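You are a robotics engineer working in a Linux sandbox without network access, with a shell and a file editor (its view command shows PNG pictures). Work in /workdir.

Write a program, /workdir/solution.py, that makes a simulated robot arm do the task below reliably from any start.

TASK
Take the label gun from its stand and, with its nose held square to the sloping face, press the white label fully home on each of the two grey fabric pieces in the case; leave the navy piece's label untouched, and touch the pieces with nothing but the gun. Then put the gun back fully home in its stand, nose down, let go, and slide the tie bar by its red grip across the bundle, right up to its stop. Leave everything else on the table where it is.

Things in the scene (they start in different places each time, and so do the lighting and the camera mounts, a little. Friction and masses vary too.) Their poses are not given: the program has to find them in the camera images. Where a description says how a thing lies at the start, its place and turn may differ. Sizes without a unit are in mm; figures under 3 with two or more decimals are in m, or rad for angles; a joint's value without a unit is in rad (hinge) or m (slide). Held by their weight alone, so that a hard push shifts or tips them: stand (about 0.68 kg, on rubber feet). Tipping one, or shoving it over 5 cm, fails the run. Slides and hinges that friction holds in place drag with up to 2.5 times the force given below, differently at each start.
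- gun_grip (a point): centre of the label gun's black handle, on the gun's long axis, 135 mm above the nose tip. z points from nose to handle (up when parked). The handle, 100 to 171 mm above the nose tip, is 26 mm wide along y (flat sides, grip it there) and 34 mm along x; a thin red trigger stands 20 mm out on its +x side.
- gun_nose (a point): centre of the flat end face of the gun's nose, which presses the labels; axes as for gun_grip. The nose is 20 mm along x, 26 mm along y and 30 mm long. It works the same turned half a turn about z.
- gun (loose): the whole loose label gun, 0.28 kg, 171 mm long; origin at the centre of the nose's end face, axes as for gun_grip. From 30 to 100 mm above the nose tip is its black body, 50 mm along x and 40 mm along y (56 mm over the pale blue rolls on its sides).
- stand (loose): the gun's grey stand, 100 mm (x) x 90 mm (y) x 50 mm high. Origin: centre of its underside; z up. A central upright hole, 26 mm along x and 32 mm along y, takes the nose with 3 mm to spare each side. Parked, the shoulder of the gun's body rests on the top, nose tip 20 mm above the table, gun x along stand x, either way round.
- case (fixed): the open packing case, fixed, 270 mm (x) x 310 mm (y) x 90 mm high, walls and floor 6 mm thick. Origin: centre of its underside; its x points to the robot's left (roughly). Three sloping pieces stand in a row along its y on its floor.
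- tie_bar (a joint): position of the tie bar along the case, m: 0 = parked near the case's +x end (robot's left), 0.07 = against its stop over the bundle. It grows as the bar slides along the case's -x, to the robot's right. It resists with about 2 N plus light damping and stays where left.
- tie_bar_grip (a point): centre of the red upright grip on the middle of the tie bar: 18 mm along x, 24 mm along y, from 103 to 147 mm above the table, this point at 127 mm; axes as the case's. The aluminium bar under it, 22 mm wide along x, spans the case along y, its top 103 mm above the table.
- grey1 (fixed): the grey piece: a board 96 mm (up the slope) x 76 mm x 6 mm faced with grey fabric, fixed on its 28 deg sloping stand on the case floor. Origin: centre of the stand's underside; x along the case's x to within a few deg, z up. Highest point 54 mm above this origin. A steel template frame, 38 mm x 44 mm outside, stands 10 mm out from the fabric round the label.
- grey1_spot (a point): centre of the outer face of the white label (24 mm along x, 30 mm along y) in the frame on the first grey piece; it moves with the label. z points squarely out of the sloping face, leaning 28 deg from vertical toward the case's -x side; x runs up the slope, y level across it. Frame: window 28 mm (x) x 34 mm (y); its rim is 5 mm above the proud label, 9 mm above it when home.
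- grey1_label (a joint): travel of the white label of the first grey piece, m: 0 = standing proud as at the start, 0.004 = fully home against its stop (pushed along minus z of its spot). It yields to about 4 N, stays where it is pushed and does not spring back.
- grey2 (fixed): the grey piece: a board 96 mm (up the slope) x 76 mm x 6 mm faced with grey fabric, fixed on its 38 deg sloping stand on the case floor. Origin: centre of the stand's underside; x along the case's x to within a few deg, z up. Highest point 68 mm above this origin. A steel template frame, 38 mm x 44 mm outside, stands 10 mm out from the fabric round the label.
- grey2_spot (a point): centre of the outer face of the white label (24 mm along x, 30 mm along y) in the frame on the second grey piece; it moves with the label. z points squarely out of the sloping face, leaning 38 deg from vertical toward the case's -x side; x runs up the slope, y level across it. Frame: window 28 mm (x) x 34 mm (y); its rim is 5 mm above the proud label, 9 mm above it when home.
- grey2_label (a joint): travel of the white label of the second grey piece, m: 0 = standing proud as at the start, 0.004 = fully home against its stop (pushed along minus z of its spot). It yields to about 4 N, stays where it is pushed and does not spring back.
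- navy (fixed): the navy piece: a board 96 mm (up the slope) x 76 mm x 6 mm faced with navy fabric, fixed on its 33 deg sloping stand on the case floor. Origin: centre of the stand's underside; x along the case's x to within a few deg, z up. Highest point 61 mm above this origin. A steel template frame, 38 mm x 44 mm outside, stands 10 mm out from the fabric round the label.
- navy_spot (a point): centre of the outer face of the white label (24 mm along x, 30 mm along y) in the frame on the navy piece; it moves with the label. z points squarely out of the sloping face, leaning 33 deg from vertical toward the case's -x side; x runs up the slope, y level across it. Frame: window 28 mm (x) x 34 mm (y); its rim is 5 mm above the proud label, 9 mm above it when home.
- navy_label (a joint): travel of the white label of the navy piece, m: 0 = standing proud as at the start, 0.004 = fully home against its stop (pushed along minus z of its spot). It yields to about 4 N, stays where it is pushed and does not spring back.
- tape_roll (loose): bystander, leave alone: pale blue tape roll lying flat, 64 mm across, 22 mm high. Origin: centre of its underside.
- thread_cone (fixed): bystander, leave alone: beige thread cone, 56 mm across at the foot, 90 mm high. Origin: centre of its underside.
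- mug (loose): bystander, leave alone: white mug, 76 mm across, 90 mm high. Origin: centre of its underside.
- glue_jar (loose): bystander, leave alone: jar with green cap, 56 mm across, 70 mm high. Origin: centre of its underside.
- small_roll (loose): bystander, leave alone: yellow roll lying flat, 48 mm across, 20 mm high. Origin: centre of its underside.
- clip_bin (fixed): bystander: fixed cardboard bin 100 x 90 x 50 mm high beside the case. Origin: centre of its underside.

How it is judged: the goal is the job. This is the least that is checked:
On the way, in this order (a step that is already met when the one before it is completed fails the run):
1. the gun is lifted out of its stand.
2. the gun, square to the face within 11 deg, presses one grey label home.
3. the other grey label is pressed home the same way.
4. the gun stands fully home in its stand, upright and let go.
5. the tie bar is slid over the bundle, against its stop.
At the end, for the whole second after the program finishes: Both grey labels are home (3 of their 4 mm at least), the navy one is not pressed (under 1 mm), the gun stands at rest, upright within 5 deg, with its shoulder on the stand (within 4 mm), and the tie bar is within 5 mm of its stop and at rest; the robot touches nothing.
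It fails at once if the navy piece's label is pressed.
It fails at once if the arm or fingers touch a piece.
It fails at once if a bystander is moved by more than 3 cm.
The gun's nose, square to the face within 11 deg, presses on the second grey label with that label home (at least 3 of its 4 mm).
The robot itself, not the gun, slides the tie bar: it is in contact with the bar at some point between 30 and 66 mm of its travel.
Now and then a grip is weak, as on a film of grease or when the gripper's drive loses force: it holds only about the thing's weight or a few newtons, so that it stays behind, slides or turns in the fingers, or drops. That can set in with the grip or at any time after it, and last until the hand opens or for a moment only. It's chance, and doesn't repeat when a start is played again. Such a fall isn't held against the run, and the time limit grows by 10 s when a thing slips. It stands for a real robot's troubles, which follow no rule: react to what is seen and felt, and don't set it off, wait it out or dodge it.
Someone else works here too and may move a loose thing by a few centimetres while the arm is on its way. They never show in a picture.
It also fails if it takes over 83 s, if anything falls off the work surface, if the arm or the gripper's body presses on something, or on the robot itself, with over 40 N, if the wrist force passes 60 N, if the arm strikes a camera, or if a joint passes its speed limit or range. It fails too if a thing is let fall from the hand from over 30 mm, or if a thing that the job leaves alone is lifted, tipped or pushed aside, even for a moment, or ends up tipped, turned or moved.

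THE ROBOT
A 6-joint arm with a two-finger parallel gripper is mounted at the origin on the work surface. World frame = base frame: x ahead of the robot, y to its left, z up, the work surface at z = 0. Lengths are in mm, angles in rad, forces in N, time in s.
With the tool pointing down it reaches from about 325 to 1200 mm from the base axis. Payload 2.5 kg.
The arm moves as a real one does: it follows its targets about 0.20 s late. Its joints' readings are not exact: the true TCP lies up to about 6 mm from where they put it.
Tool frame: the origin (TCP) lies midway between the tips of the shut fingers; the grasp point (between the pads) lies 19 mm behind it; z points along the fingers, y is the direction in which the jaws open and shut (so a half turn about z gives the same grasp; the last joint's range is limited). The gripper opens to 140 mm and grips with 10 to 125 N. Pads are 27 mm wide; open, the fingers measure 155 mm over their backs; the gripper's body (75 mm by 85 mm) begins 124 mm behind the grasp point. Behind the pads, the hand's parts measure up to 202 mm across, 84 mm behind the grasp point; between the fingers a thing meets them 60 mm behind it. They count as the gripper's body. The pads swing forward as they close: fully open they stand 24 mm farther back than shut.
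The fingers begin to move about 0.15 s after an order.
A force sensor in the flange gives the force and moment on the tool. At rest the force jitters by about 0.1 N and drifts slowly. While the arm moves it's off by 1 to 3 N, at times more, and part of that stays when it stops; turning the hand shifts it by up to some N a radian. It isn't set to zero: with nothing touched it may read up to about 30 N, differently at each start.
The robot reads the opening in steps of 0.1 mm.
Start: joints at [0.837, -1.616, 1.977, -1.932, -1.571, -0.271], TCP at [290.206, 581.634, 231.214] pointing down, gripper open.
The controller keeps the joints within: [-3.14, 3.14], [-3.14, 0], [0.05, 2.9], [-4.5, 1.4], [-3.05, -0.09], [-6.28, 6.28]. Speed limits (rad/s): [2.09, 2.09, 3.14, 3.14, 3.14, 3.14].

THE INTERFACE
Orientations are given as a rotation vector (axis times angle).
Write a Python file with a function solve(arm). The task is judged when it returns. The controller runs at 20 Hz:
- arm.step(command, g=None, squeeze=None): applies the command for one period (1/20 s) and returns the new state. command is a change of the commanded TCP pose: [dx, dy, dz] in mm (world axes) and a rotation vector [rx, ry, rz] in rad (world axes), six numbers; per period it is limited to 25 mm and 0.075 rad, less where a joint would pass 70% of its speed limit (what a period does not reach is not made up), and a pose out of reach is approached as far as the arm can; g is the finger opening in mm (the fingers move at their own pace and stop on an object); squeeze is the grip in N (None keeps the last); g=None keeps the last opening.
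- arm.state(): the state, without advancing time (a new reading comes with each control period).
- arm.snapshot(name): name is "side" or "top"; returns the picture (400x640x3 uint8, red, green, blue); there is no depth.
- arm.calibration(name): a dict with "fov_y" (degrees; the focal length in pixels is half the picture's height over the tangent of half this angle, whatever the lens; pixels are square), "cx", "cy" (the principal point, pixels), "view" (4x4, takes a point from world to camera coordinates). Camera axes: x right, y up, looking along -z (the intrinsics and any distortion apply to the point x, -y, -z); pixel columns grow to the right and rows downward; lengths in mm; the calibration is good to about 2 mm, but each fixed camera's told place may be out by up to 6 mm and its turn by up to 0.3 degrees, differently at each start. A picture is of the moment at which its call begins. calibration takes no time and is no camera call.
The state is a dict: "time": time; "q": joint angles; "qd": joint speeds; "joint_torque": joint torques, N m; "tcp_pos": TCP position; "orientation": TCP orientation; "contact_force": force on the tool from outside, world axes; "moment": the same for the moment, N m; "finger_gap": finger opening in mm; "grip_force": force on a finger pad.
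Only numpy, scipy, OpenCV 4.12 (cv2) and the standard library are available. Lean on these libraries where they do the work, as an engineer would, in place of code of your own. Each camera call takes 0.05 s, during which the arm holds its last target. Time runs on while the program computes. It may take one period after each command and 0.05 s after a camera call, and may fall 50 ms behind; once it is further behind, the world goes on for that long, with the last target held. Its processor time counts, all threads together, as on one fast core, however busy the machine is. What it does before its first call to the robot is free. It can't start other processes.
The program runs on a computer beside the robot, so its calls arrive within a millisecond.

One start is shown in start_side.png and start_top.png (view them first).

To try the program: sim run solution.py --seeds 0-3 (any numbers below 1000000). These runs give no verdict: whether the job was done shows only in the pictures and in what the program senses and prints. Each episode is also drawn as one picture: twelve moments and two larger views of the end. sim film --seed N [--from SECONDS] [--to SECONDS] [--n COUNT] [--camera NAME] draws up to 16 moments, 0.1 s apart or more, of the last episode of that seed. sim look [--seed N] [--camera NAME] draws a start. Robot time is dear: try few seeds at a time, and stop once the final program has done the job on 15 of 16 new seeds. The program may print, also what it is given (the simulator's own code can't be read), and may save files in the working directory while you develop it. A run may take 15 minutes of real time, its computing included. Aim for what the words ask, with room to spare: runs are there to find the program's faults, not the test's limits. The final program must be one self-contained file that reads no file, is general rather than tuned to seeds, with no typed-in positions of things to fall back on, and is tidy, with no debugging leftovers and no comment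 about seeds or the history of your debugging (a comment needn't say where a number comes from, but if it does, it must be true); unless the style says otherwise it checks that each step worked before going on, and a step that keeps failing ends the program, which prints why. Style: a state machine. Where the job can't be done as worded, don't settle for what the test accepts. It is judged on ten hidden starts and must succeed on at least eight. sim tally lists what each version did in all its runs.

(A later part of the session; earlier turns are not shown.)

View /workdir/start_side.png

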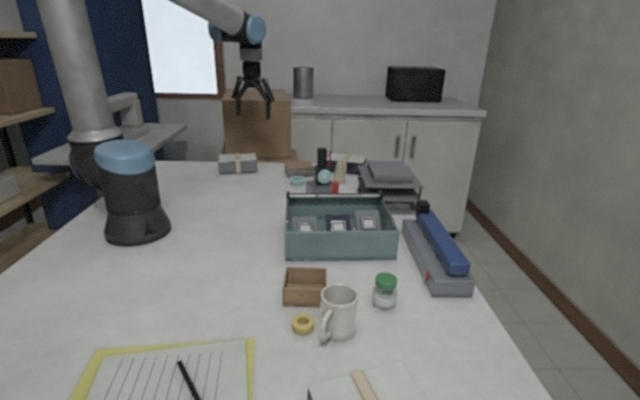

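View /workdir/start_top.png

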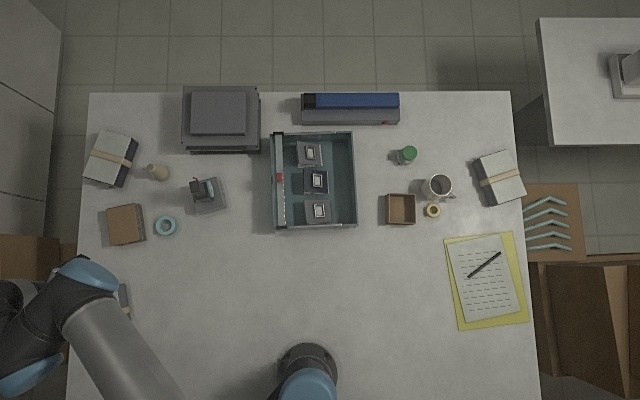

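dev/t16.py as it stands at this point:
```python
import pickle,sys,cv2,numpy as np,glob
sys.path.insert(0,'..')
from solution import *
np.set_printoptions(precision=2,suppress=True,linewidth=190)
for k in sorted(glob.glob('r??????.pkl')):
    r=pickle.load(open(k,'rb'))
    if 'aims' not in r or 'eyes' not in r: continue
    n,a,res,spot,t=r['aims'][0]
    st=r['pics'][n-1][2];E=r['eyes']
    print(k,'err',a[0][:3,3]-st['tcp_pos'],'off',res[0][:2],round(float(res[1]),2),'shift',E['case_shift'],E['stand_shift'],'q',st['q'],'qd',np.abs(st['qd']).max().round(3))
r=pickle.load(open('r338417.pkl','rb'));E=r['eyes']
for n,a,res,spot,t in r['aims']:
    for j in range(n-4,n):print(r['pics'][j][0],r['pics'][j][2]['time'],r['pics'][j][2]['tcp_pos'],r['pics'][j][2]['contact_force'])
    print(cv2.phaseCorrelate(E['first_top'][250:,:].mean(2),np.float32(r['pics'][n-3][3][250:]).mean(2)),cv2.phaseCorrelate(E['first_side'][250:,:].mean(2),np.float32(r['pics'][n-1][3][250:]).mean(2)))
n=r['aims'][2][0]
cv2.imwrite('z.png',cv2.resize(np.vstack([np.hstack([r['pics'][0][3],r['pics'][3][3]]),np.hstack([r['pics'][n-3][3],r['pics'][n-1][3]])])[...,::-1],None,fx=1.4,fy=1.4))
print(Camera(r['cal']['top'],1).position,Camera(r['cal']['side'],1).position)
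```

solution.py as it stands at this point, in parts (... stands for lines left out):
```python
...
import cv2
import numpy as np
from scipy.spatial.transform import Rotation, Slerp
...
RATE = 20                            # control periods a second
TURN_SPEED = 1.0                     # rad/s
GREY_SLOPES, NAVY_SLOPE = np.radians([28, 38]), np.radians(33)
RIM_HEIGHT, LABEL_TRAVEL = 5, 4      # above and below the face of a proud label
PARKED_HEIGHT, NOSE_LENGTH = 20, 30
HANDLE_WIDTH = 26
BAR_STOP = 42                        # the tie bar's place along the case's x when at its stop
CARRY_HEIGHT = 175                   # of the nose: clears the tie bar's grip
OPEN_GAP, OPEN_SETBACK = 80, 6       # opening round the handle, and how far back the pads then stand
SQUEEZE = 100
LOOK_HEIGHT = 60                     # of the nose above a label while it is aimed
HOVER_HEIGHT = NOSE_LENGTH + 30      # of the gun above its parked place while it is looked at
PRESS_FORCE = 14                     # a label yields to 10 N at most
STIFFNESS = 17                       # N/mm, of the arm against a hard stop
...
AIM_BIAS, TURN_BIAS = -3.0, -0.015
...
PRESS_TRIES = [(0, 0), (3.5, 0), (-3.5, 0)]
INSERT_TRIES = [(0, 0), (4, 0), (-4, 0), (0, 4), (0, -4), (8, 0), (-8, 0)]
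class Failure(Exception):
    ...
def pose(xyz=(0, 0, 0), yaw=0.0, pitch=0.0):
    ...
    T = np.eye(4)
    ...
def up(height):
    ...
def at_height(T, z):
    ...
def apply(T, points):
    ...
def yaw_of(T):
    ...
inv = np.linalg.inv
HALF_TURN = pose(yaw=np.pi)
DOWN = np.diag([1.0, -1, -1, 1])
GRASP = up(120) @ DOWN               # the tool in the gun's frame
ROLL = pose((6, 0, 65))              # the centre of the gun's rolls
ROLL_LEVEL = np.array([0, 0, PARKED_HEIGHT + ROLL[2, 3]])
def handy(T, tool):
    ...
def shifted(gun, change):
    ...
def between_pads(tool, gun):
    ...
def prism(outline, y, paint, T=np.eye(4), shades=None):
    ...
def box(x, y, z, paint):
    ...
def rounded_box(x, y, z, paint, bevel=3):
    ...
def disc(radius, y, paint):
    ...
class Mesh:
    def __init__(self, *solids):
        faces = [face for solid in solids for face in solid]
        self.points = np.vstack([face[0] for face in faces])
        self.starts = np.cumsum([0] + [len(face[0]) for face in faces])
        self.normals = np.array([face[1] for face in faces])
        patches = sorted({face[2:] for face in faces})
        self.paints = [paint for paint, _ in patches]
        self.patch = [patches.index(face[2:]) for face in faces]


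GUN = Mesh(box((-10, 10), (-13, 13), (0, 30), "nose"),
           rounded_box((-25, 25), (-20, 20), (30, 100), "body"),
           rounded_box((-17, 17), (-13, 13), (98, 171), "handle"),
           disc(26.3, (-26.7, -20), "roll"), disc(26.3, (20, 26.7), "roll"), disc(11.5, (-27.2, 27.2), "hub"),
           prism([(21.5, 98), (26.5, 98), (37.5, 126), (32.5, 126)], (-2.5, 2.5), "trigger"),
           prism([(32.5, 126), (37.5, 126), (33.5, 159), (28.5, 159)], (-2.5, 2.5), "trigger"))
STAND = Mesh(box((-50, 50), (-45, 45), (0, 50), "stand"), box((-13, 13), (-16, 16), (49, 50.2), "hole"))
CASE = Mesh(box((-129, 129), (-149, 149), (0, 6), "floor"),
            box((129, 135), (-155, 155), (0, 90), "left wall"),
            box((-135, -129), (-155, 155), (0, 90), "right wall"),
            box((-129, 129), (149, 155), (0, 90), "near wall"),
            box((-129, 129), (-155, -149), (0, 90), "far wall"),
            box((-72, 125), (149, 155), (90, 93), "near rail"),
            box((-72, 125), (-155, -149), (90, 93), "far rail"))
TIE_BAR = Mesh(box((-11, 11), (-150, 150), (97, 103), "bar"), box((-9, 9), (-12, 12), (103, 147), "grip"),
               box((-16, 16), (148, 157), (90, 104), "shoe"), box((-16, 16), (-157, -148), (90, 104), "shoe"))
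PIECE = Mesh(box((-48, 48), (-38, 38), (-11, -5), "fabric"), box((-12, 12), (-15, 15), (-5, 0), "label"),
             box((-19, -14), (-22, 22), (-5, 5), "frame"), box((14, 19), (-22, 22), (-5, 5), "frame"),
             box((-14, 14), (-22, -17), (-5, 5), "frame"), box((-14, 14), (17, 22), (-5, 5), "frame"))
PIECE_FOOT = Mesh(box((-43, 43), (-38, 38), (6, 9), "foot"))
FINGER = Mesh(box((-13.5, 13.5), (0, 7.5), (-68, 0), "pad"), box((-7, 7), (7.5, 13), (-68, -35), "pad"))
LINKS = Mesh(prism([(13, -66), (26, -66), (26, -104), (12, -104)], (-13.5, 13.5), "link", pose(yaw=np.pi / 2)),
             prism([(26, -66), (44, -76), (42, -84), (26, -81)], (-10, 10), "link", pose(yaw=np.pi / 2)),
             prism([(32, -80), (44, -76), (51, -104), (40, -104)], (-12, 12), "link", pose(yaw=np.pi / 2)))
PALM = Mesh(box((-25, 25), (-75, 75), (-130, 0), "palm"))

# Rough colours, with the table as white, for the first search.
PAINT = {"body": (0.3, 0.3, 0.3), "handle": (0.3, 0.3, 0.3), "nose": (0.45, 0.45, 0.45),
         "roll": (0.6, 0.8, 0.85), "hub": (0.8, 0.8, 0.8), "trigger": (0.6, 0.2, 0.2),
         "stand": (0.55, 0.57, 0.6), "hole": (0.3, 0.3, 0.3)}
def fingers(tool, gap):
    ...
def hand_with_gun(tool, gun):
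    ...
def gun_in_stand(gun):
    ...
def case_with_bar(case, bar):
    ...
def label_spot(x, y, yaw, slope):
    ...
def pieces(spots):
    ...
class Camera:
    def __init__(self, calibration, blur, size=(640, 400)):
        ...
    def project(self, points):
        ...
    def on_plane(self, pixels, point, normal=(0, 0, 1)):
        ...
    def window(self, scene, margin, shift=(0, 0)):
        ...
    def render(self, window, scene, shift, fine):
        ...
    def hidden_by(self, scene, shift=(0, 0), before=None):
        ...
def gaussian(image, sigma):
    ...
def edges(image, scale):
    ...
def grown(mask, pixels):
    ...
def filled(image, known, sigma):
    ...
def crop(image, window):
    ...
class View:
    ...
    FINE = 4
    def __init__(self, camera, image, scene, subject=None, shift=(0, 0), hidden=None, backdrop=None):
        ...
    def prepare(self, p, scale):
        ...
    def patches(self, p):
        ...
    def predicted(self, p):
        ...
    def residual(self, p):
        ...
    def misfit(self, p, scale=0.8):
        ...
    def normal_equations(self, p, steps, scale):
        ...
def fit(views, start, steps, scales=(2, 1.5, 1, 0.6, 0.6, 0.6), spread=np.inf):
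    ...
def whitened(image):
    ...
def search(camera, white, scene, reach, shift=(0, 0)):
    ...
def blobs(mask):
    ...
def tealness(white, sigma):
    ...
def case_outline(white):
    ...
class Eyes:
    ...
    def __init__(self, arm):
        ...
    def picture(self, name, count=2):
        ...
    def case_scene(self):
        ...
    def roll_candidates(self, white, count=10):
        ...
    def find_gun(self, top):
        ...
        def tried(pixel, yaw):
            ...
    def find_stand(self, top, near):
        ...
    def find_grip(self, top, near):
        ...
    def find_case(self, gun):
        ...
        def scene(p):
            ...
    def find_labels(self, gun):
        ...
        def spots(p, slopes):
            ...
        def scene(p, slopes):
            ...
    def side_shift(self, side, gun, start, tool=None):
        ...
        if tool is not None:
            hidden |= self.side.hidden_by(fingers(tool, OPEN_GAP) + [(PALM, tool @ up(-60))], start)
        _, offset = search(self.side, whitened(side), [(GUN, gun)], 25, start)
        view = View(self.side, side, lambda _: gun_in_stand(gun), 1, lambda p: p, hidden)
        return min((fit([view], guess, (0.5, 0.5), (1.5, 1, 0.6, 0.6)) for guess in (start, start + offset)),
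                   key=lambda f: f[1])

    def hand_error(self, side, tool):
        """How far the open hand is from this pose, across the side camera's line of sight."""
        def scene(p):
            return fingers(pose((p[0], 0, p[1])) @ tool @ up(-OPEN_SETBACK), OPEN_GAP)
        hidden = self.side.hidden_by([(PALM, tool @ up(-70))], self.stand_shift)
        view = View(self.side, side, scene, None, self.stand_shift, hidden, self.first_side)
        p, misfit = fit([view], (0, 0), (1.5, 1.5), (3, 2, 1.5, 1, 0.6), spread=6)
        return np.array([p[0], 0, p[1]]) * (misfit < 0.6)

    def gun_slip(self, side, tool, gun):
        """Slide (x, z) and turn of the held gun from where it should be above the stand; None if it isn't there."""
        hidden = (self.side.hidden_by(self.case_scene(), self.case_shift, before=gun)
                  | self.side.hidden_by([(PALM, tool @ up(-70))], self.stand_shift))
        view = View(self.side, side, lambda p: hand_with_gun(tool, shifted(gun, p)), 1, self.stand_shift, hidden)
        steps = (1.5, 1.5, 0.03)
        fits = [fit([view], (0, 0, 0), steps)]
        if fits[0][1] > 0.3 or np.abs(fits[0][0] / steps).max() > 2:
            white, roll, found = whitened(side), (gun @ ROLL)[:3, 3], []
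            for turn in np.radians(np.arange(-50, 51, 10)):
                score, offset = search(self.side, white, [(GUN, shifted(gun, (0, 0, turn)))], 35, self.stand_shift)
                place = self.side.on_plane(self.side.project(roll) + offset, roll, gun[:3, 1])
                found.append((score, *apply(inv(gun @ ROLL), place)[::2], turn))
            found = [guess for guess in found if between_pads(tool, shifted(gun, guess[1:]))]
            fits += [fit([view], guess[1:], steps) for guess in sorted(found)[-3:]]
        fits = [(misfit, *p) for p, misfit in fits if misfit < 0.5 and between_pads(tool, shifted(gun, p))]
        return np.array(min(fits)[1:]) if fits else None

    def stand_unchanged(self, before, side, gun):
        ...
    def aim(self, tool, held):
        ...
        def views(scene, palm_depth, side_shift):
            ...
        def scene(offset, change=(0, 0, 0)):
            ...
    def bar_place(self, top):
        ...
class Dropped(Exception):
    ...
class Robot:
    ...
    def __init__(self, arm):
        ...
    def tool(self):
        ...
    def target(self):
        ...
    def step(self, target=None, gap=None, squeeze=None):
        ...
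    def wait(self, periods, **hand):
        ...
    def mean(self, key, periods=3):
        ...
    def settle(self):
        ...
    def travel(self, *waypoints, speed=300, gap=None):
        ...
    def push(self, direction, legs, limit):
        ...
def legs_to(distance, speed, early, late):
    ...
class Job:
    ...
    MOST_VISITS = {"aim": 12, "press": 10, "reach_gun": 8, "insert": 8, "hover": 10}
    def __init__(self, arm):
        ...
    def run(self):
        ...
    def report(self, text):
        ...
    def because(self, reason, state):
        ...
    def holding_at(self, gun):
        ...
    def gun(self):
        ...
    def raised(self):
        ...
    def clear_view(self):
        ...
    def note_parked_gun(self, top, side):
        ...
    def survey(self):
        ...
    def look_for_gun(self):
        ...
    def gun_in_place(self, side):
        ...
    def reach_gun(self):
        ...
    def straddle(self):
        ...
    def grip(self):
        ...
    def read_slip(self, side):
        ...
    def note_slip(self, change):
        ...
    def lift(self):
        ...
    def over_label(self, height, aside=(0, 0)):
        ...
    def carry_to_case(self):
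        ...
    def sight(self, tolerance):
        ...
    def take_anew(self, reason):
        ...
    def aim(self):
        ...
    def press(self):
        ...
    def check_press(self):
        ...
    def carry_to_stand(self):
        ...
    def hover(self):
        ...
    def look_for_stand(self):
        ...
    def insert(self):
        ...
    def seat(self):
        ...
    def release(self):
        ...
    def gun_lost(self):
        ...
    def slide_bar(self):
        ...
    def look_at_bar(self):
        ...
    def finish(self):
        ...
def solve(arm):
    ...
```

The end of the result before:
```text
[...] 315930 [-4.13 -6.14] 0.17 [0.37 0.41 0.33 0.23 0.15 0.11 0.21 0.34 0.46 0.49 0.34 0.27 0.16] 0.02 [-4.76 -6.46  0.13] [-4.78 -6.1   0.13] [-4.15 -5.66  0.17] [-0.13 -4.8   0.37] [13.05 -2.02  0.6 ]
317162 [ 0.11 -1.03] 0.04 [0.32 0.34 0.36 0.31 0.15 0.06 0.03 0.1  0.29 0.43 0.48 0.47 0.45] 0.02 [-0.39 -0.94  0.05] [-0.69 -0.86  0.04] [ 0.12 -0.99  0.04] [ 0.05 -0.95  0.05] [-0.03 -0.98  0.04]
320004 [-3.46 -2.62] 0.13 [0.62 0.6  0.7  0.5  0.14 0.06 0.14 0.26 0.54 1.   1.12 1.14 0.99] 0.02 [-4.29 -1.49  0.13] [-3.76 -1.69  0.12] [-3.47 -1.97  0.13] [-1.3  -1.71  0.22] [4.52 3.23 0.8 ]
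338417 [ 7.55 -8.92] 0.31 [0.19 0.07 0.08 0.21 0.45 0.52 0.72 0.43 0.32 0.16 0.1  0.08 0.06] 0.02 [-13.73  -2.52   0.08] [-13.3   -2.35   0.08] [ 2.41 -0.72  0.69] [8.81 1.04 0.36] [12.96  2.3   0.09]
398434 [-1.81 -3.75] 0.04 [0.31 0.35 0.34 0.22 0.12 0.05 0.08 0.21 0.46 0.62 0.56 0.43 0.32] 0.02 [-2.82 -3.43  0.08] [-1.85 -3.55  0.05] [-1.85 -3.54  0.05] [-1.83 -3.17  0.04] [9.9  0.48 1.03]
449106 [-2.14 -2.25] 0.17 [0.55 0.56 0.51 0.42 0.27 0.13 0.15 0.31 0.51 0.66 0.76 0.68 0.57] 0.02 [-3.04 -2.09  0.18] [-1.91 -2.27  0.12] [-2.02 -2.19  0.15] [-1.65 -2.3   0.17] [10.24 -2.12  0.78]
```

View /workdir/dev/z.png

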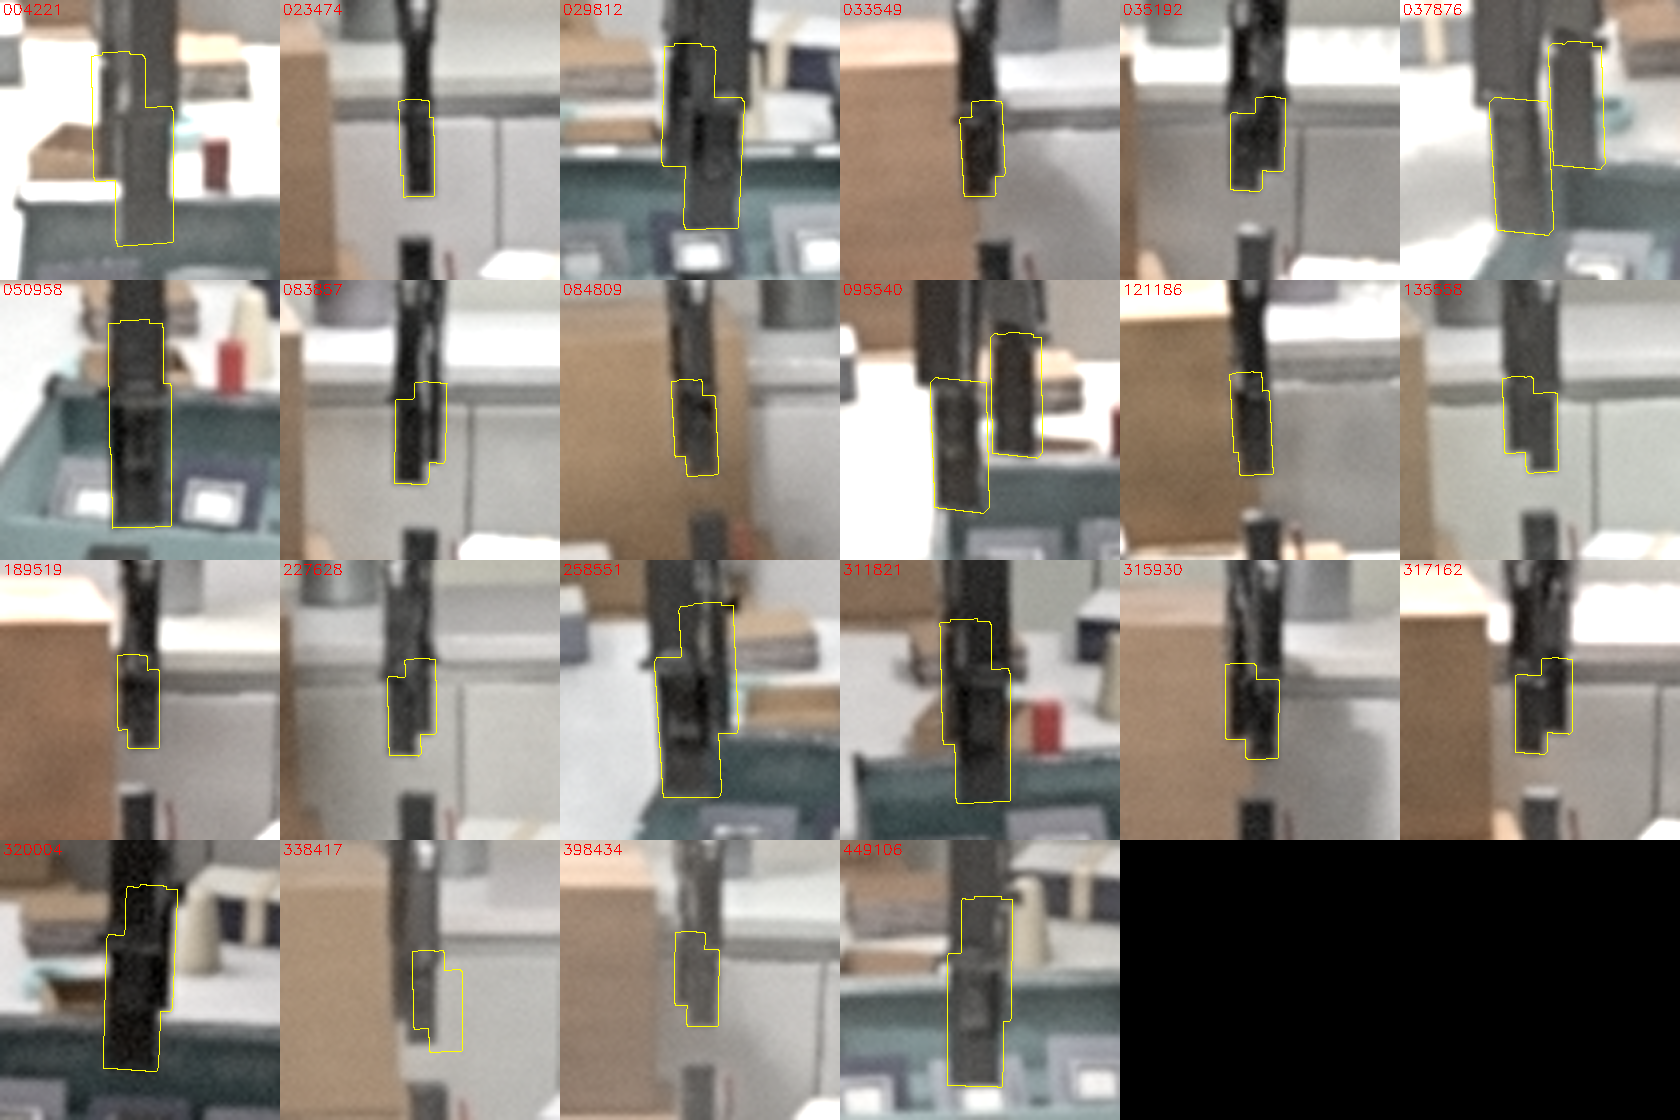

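```bash
cd /workdir; python3 - <<'E'
s=open('solution.py').read()
old=s[s.index("        hidden = self.side.hidden_by([(PALM, tool @ up(-70))], self.stand_shift)\n        view = View(self.side, side, scene, None"):s.index("    def gun_slip")]
new='''        _, offset = search(self.side, (side + 5) / (self.first_side + 5), scene((0, 0)), 12, self.stand_shift)
        tip = tool[:3, 3]
        x = (self.side.on_plane(self.side.project(tip) + offset, tip, (0, 1, 0)) - tip)[0]
        hidden = self.side.hidden_by([(PALM, tool @ up(-70))], self.stand_shift)
        view = View(self.side, side, scene, None, self.stand_shift, hidden, self.first_side)
        p, misfit = fit([view], (x, 0), (1.5, 1.5), (2, 2, 1.5, 1, 0.6), spread=6)
        return np.array([p[0], 0, p[1]]) * (misfit < 0.6)

'''
s=s.replace(old,new).replace('"hole": (0.3, 0.3, 0.3)}','"hole": (0.3, 0.3, 0.3), "pad": (0.3, 0.3, 0.3)}')
open('solution.py','w').write(s)
E
cd dev; cat > t18.py <<'E'
import pickle,sys,cv2,numpy as np,glob,time
sys.path.insert(0,'..')
import solution
from solution import *
np.set_printoptions(precision=1,suppress=True,linewidth=220)
for k in sorted(glob.glob('r??????.pkl')):
    r=pickle.load(open(k,'rb'))
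    if 'eyes' not in r: continue
    P=[p for p in r['pics'] if p[1]=='reach_gun'][:2]
    if not P: continue
    e=Eyes.__new__(Eyes);vars(e).update(r['eyes']);e.side=Camera(r['cal']['side'],1.);side=np.mean([p[3] for p in P],0,dtype=np.float32);st=P[0][2]
    tool=pose(st['tcp_pos']);tool[:3,:3]=Rotation.from_rotvec(st['orientation']).as_matrix()
    b=e.hand_error(side,tool)
    out=[]
    for dx in(-17,-9,9,17):
        for dz in(-9,9):
            t=pose(b-(dx,0,dz))@tool
            out.append((e.hand_error(side,t)-(dx,0,dz))[::2])
    print(k[1:7],b[::2],'max dev',np.abs(out).max(0), *[o for o in out if np.abs(o).max()>2])
E
python3 t18.py
```

```text
004221 [3.2 0.1] max dev [1.2 1.7]
023474 [3.5 0.7] max dev [0.6 0.4]
029812 [-8.2 -1.7] max dev [0.7 2.7] [-0.2  2.7]
033549 [-7.8  0.5] max dev [0.3 0.2]
035192 [0.5 0. ] max dev [0.4 0.1]
037876 [-5.  -0.3] max dev [0.2 1.4]
050958 [0.5 1.4] max dev [0.5 0.1]
083857 [-3.9 -1.5] max dev [0.6 0.2]
084809 [-8.3 -4.6] max dev [0.5 0.3]
095540 [-0.3  2.2] max dev [ 0.4 10.1] [ 0.4 10.1] [0.4 7.9] [0.2 5.2] [0.1 8.6]
121186 [-6.2 -1.4] max dev [0.2 0.2]
135558 [-5.2 -3.1] max dev [0.4 0.2]
189519 [ 1.9 -1.1] max dev [0.7 0.2]
227628 [-4.5 -4.7] max dev [0.7 0.2]
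258551 [-4.8  1.7] max dev [29.4  5.5] [-29.4   5.4] [-0.2  4.2] [-29.4   5.5]
311821 [-4.3  1.8] max dev [1.  6.2] [-0.5  6.2] [-0.5  3.6] [-0.7  5.4] [-0.8  4.9]
315930 [-4.2 -5.8] max dev [0.6 1. ]
317162 [-0.4 -0.9] max dev [0.6 0.2]
320004 [-3.5 -2.9] max dev [1.3 6.3] [ 0.9 -6.3] [ 1.  -6.1]
338417 [-13.8  -2.5] max dev [0.5 0.2]
398434 [-1.8 -3.7] max dev [0.5 0.5]
449106 [-1.6 -2.3] max dev [0.6 0.1]
```

```bash
cd /workdir; python3 - <<'E'
s=open('solution.py').read()
s=s.replace('''        x = (self.side.on_plane(self.side.project(tip) + offset, tip, (0, 1, 0)) - tip)[0]
''','''        x, _, z = self.side.on_plane(self.side.project(tip) + offset, tip, (0, 1, 0)) - tip
''').replace('''        p, misfit = fit([view], (x, 0), (1.5, 1.5), (2, 2, 1.5, 1, 0.6), spread=6)
''','''        p, misfit = min((fit([view], guess, (1.5, 1.5), (2, 2, 1.5, 1, 0.6), spread=6) for guess in ((x, 0), (x, z))),
                        key=lambda f: f[1])
''')
open('solution.py','w').write(s)
E
cd dev; python3 t18.py
```

```text
004221 [3.2 0.1] max dev [1.2 1.3]
023474 [3.5 0.8] max dev [0.5 0.4]
029812 [-8.3 -1.8] max dev [0.6 2.8] [-0.1  2.8]
033549 [-7.8  0.8] max dev [0.4 0.5]
035192 [0.5 0. ] max dev [0.4 0.1]
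037876 [-5.  -0.3] max dev [0.2 1.4]
050958 [0.5 1.4] max dev [0.5 0.1]
083857 [-3.9 -1.5] max dev [0.8 0.2]
084809 [-8.3 -4.6] max dev [0.4 0.3]
095540 [-0.3  2.2] max dev [0.3 0.3]
121186 [-6.2 -1.4] max dev [0.2 0.1]
135558 [-5.2 -3.1] max dev [0.4 0.2]
189519 [ 1.9 -1.1] max dev [0.7 0.2]
227628 [-4.5 -4.7] max dev [0.7 0.1]
258551 [-4.8  1.7] max dev [29.4  5.5] [-29.4   5.4] [-0.2  4.2] [-29.4   5.5]
311821 [-4.3  1.8] max dev [ 1.1 18.8] [-0.6 18.6] [-1.  17.8] [-1.1 17.1] [-0.8 18.8] [-1. 18.] [-1.  18.8]
315930 [-4.2 -6.2] max dev [0.9 0.3]
317162 [-0.4 -0.9] max dev [0.6 0.2]
320004 [-3.4 -2.4] max dev [1.2 1. ]
338417 [-13.8  -2.5] max dev [0.5 0.2]
398434 [-1.8 -3.7] max dev [0.4 0.5]
449106 [-1.8 -2.3] max dev [0.3 0.1]
```

```bash
cd /workdir; python3 - <<'E'
s=open('solution.py').read()
s=s.replace('''        x, _, z = self.side.on_plane(self.side.project(tip) + offset, tip, (0, 1, 0)) - tip
''','''        x = (self.side.on_plane(self.side.project(tip) + offset, tip, (0, 1, 0)) - tip)[0]
''').replace('''fit([view], guess, (1.5, 1.5), (2, 2, 1.5, 1, 0.6), spread=6) for guess in ((x, 0), (x, z))),''','''fit([view], (x, z), (1.5, 1.5), (2, 2, 1.5, 1, 0.6), spread=6) for z in (-4, 4)),''')
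open('solution.py','w').write(s)
E
cd dev; python3 t18.py
```

```text
004221 [3.1 0.3] max dev [1.2 1.1]
023474 [3.  0.9] max dev [0.6 0.3]
029812 [-8.3 -1.7] max dev [0.6 0.5]
033549 [-7.7  0.6] max dev [0.3 0.2]
035192 [ 0.5 -0. ] max dev [0.5 0.2]
037876 [-5.  -0.3] max dev [0.3 3.2] [-0.3  3.2]
050958 [0.2 1.4] max dev [0.7 0.1]
083857 [-4.4 -1.6] max dev [0.6 0.3]
084809 [-8.2 -4.5] max dev [0.6 0.8]
095540 [-0.3  2.2] max dev [ 0.8 22.1] [ 0.8 22.1]
121186 [-6.1 -1.4] max dev [0.3 0.1]
135558 [-5.2 -3.1] max dev [0.2 0.2]
189519 [ 1.5 -0.9] max dev [0.7 0.2]
227628 [-4.5 -4.9] max dev [0.7 0.4]
258551 [-4.8  1.9] max dev [29.4  5.9] [-29.4   5.9]
311821 [-4.4  1.5] max dev [0.9 1.8]
315930 [-4.7 -6.2] max dev [0.8 1. ]
317162 [ 0.1 -1. ] max dev [0.4 0.1]
320004 [-3.5 -2.6] max dev [1.2 1. ]
338417 [-13.8  -2.4] max dev [0.3 0.3]
398434 [-1.8 -3.7] max dev [0.7 0.3]
449106 [-2.1 -2.3] max dev [0.7 0.1]
```

```bash
cd /workdir; sed -i 's/return np.array(\[p\[0\], 0, p\[1\]\]) \* (misfit < 0.6)/return np.array([p[0], 0, p[1]]) * (misfit < 0.6 and np.all(np.abs(p) < (22, 12)))/' solution.py; grep -n -A16 "def hand_error" solution.py; awk 'length>120' solution.py; sim run solution.py --seeds 501 | grep -v "drawn\|printed"; sim run solution.py --seeds 600-607 | grep -v "drawn\|printed"
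```

```text
569:    def hand_error(self, side, tool):
570-        """How far the open hand is from this pose, across the side camera's line of sight."""
571-        def scene(p):
572-            return fingers(pose((p[0], 0, p[1])) @ tool @ up(-OPEN_SETBACK), OPEN_GAP)
573-        _, offset = search(self.side, (side + 5) / (self.first_side + 5), scene((0, 0)), 12, self.stand_shift)
574-        tip = tool[:3, 3]
575-        x = (self.side.on_plane(self.side.project(tip) + offset, tip, (0, 1, 0)) - tip)[0]
576-        hidden = self.side.hidden_by([(PALM, tool @ up(-70))], self.stand_shift)
577-        view = View(self.side, side, scene, None, self.stand_shift, hidden, self.first_side)
578-        p, misfit = min((fit([view], (x, z), (1.5, 1.5), (2, 2, 1.5, 1, 0.6), spread=6) for z in (-4, 4)),
579-                        key=lambda f: f[1])
580-        return np.array([p[0], 0, p[1]]) * (misfit < 0.6 and np.all(np.abs(p) < (22, 12)))
581-
582-    def gun_slip(self, side, tool, gun):
583-        """Slide (x, z) and turn of the held gun from where it should be above the stand; None if it isn't there."""
584-        hidden = (self.side.hidden_by(self.case_scene(), self.case_shift, before=gun)
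585-                  | self.side.hidden_by([(PALM, tool @ up(-70))], self.stand_shift))
seed 501: ran (51.2 s, 4.95 s of it while the program computed)
  peaks (forces smoothed over 0.04 s; joint_speed as a share of its limit): {'wrist_N': 22.44, 'joint_speed': 0.52}
    18.9 s: the label gave 4.4 mm and met its stop
    28.0 s: the label gave 4.6 mm and met its stop
    48.0 s: the tie bar slid 60 mm of an expected 59 mm
    49.9 s: done: both grey labels pressed, gun parked, tie bar at its stop
1 run
seed 600: ran (52.66 s, 5.81 s of it while the program computed)
  peaks (forces smoothed over 0.04 s; joint_speed as a share of its limit): {'wrist_N': 30.66, 'joint_speed': 0.58}
    19.9 s: the label gave 4.4 mm and met its stop
    28.8 s: the label gave 4.4 mm and met its stop
    49.4 s: the tie bar slid 60 mm of an expected 60 mm
    51.4 s: done: both grey labels pressed, gun parked, tie bar at its stop
seed 601: ran (60.73 s, 5.22 s of it while the program computed)
  peaks (forces smoothed over 0.04 s; joint_speed as a share of its limit): {'wrist_N': 23.1, 'joint_speed': 0.36}
    11.8 s: the gun fell from the fingers
    27.7 s: the label gave 4.5 mm and met its stop
    37.2 s: the label gave 4.6 mm and met its stop
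    57.5 s: the tie bar slid 54 mm of an expected 54 mm
    59.4 s: done: both grey labels pressed, gun parked, tie bar at its stop
seed 602: ran (52.28 s, 4.88 s of it while the program computed)
  peaks (forces smoothed over 0.04 s; joint_speed as a share of its limit): {'wrist_N': 21.95, 'joint_speed': 0.4}
    20.3 s: the label gave 4.3 mm and met its stop
    28.9 s: the label gave 4.6 mm and met its stop
    49.0 s: the tie bar slid 53 mm of an expected 55 mm
    51.0 s: done: both grey labels pressed, gun parked, tie bar at its stop
seed 603: ran (51.72 s, 5.27 s of it while the program computed)
  peaks (forces smoothed over 0.04 s; joint_speed as a share of its limit): {'wrist_N': 21.33, 'joint_speed': 0.57}
    19.1 s: the label gave 4.6 mm and met its stop
    28.2 s: the label gave 4.3 mm and met its stop
    48.5 s: the tie bar slid 50 mm of an expected 50 mm
    50.4 s: done: both grey labels pressed, gun parked, tie bar at its stop
seed 604: ran (51.93 s, 5.08 s of it while the program computed)
  peaks (forces smoothed over 0.04 s; joint_speed as a share of its limit): {'wrist_N': 20.82, 'joint_speed': 0.53}
    19.0 s: the label gave 4.5 mm and met its stop
    28.2 s: the label gave 4.5 mm and met its stop
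    48.7 s: the tie bar slid 56 mm of an expected 54 mm
    50.6 s: done: both grey labels pressed, gun parked, tie bar at its stop
seed 605: ran (54.13 s, 4.97 s of it while the program computed)
  peaks (forces smoothed over 0.04 s; joint_speed as a share of its limit): {'wrist_N': 22.63, 'joint_speed': 0.37}
    20.8 s: the label gave 4.3 mm and met its stop
    29.8 s: the label gave 4.3 mm and met its stop
    50.9 s: the tie bar slid 65 mm of an expected 62 mm
    52.8 s: done: both grey labels pressed, gun parked, tie bar at its stop
seed 606: ran (54.33 s, 5.13 s of it while the program computed)
  peaks (forces smoothed over 0.04 s; joint_speed as a share of its limit): {'wrist_N': 20.27, 'joint_speed': 0.38}
    20.8 s: the label gave 4.5 mm and met its stop
    29.7 s: the label gave 4.3 mm and met its stop
    51.1 s: the tie bar slid 68 mm of an expected 63 mm
    53.0 s: done: both grey labels pressed, gun parked, tie bar at its stop
seed 607: ran (54.0 s, 5.45 s of it while the program computed)
  peaks (forces smoothed over 0.04 s; joint_speed as a share of its limit): {'wrist_N': 21.53, 'joint_speed': 0.36}
    21.9 s: the label gave 4.3 mm and met its stop
    31.2 s: the label gave 4.6 mm and met its stop
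    50.8 s: the tie bar slid 54 mm of an expected 59 mm
    52.7 s: done: both grey labels pressed, gun parked, tie bar at its stop
8 run
```

```bash
cd /workdir; sim run solution.py --seeds 608-615 | grep -v "drawn\|printed"; ls -t pics | head -20; sim film --seed 601 --from 8 --to 20 --n 12 --camera side
```

```text
seed 608: ran (77.07 s, 6.52 s of it while the program computed)
  peaks (forces smoothed over 0.04 s; joint_speed as a share of its limit): {'wrist_N': 28.21, 'joint_speed': 0.37}
    21.1 s: the gun gave way in the fingers
    45.0 s: the label gave 0.0 mm and met its stop
    53.8 s: the label gave 4.4 mm and met its stop
    73.8 s: the tie bar slid 52 mm of an expected 51 mm
    75.8 s: done: both grey labels pressed, gun parked, tie bar at its stop
seed 609: ran (51.94 s, 4.99 s of it while the program computed)
  peaks (forces smoothed over 0.04 s; joint_speed as a share of its limit): {'wrist_N': 26.8, 'joint_speed': 0.6}
    19.0 s: the label gave 4.5 mm and met its stop
    28.5 s: the label gave 4.4 mm and met its stop
    48.7 s: the tie bar slid 53 mm of an expected 52 mm
    50.6 s: done: both grey labels pressed, gun parked, tie bar at its stop
seed 610: ran (53.53 s, 5.38 s of it while the program computed)
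  peaks (forces smoothed over 0.04 s; joint_speed as a share of its limit): {'wrist_N': 19.43, 'joint_speed': 0.37}
    20.7 s: the label gave 4.5 mm and met its stop
    29.7 s: the label gave 4.4 mm and met its stop
    50.3 s: the tie bar slid 65 mm of an expected 63 mm
    52.2 s: done: both grey labels pressed, gun parked, tie bar at its stop
seed 611: ran (54.27 s, 6.27 s of it while the program computed)
  peaks (forces smoothed over 0.04 s; joint_speed as a share of its limit): {'wrist_N': 21.1, 'joint_speed': 0.37}
    21.6 s: the label gave 4.5 mm and met its stop
    30.9 s: the label gave 4.4 mm and met its stop
    51.0 s: the tie bar slid 54 mm of an expected 58 mm
    53.0 s: done: both grey labels pressed, gun parked, tie bar at its stop
seed 612: ran (51.66 s, 5.06 s of it while the program computed)
  peaks (forces smoothed over 0.04 s; joint_speed as a share of its limit): {'wrist_N': 21.95, 'joint_speed': 0.66}
    18.9 s: the label gave 4.4 mm and met its stop
    28.4 s: the label gave 4.6 mm and met its stop
    48.4 s: the tie bar slid 64 mm of an expected 64 mm
    50.4 s: done: both grey labels pressed, gun parked, tie bar at its stop
seed 613: ran (51.62 s, 5.77 s of it while the program computed)
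  peaks (forces smoothed over 0.04 s; joint_speed as a share of its limit): {'wrist_N': 21.29, 'joint_speed': 0.58}
    19.4 s: the label gave 4.4 mm and met its stop
    28.4 s: the label gave 4.5 mm and met its stop
    48.4 s: the tie bar slid 56 mm of an expected 54 mm
    50.3 s: done: both grey labels pressed, gun parked, tie bar at its stop
seed 614: ran (53.53 s, 5.28 s of it while the program computed)
  peaks (forces smoothed over 0.04 s; joint_speed as a share of its limit): {'wrist_N': 28.16, 'joint_speed': 0.55}
    19.7 s: the label gave 4.4 mm and met its stop
    28.9 s: the label gave 4.4 mm and met its stop
    50.3 s: the tie bar slid 67 mm of an expected 60 mm
    52.2 s: done: both grey labels pressed, gun parked, tie bar at its stop
seed 615: ran (54.64 s, 6.04 s of it while the program computed)
  peaks (forces smoothed over 0.04 s; joint_speed as a share of its limit): {'wrist_N': 20.02, 'joint_speed': 0.37}
    21.5 s: the label gave 4.3 mm and met its stop
    30.6 s: the label gave 4.6 mm and met its stop
    51.4 s: the tie bar slid 58 mm of an expected 58 mm
    53.3 s: done: both grey labels pressed, gun parked, tie bar at its stop
8 run
film_142_615.png
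film_142_614.png
film_142_613.png
film_142_612.png
film_142_611.png
film_142_610.png
film_142_609.png
film_142_608.png
film_134_607.png
film_134_606.png
film_134_605.png
film_134_604.png
film_134_603.png
film_134_602.png
film_134_601.png
film_134_600.png
film_126_501.png
film_125_501.png
part_2_501.png
film_124_507.png
picture: /workdir/pics/part_3_601.png
```

View /workdir/pics/part_3_601.png

View /workdir/pics/film_142_608.png

```bash
cd /workdir; sim tally | tail -30
```

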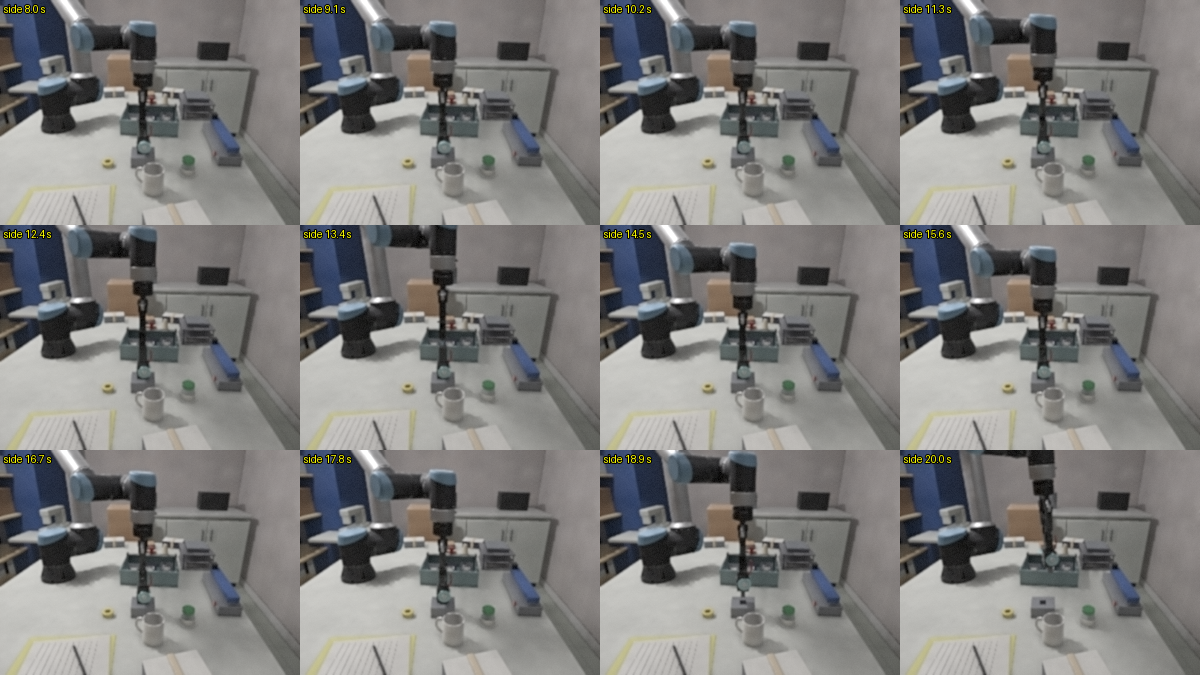

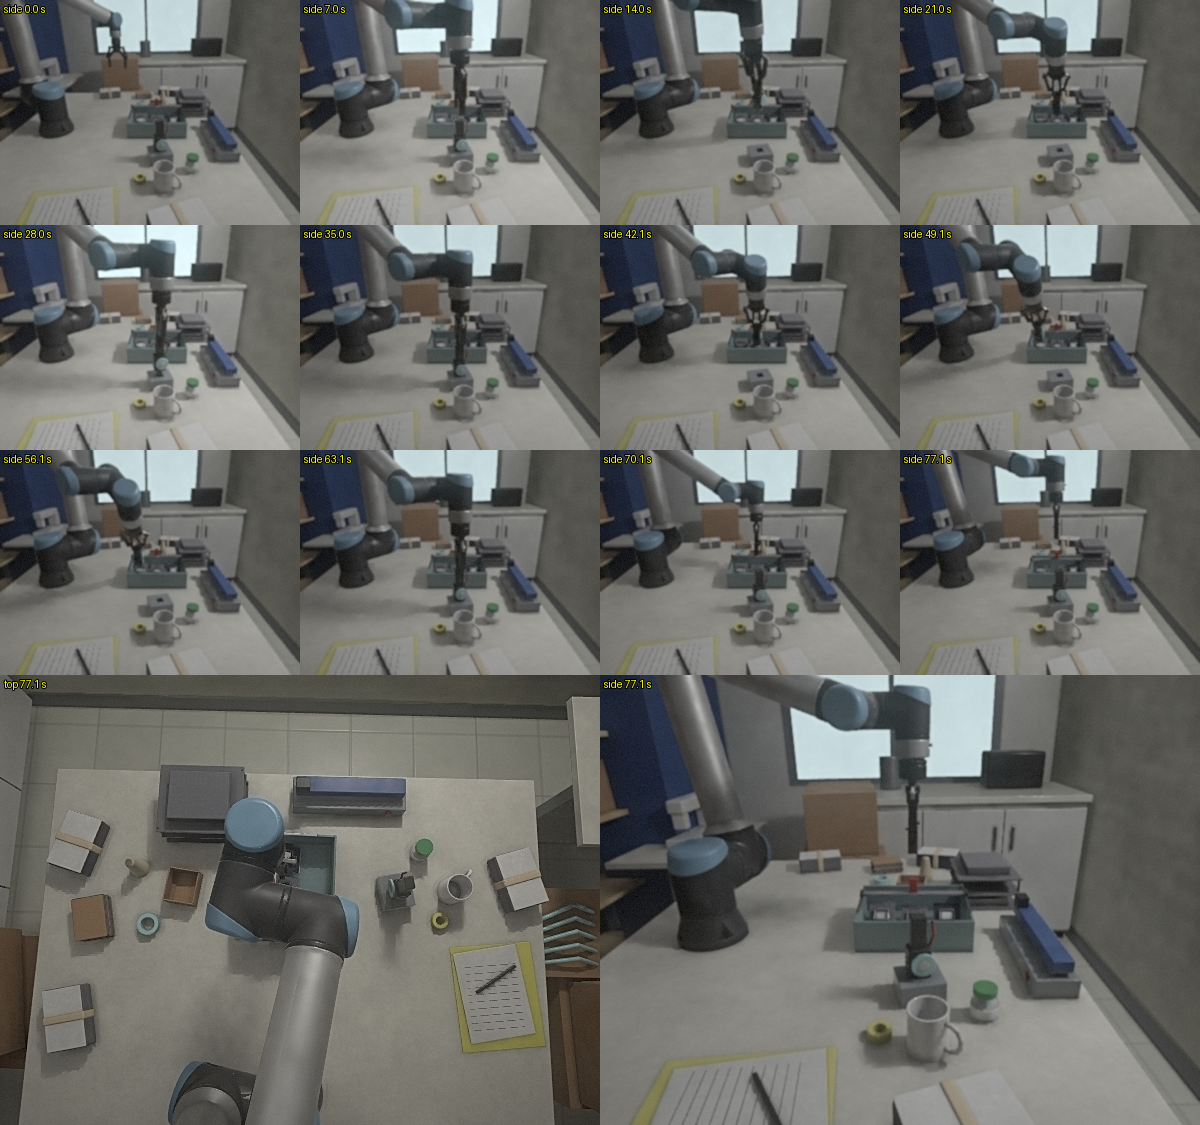

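```text
versions 1-9: 34 runs
version 10, dev/run.py: 1 runs, on seeds 13; peak wrist force 61 N, highest fall 69 mm, largest shift of a thing to be left alone 0 mm
version 11, dev/run.py: 1 runs, on seeds 13; peak wrist force 20 N, highest fall 0 mm, largest shift of a thing to be left alone 0 mm
version 12, dev/run.py: 1 runs, on seeds 9; peak wrist force 23 N, highest fall 0 mm, largest shift of a thing to be left alone 0 mm
version 13, solution.py: 8 runs, on seeds 100-107; peak wrist force 27 N, highest fall 0 mm, largest shift of a thing to be left alone 0 mm
version 14, dev/run.py: 3 runs, on seeds 104-105,107; peak wrist force 18 N, highest fall 0 mm, largest shift of a thing to be left alone 0 mm
version 15, solution.py: 8 runs, on seeds 200-207; peak wrist force 43 N, highest fall 0 mm, largest shift of a thing to be left alone 0 mm
version 16, solution.py: 16 runs, on seeds 300-315; peak wrist force 28 N, highest fall 0 mm, largest shift of a thing to be left alone 0 mm
version 17, dev/grab.py: 42 runs, on seeds 300,306,400-439; peak wrist force 0 N, highest fall 0 mm, largest shift of a thing to be left alone 0 mm
version 18, dev/run.py: 2 runs, on seeds 304,315; peak wrist force 17 N, highest fall 0 mm, largest shift of a thing to be left alone 0 mm
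version 19, solution.py: 8 runs, on seeds 500-507; peak wrist force 26 N, highest fall 0 mm, largest shift of a thing to be left alone 0 mm
version 20, dev/run.py: 1 runs, on seeds 501; peak wrist force 22 N, highest fall 0 mm, largest shift of a thing to be left alone 0 mm
version 21, solution.py as it stands: 17 runs, on seeds 501,600-615; peak wrist force 31 N, highest fall 0 mm, largest shift of a thing to be left alone 0 mm
```

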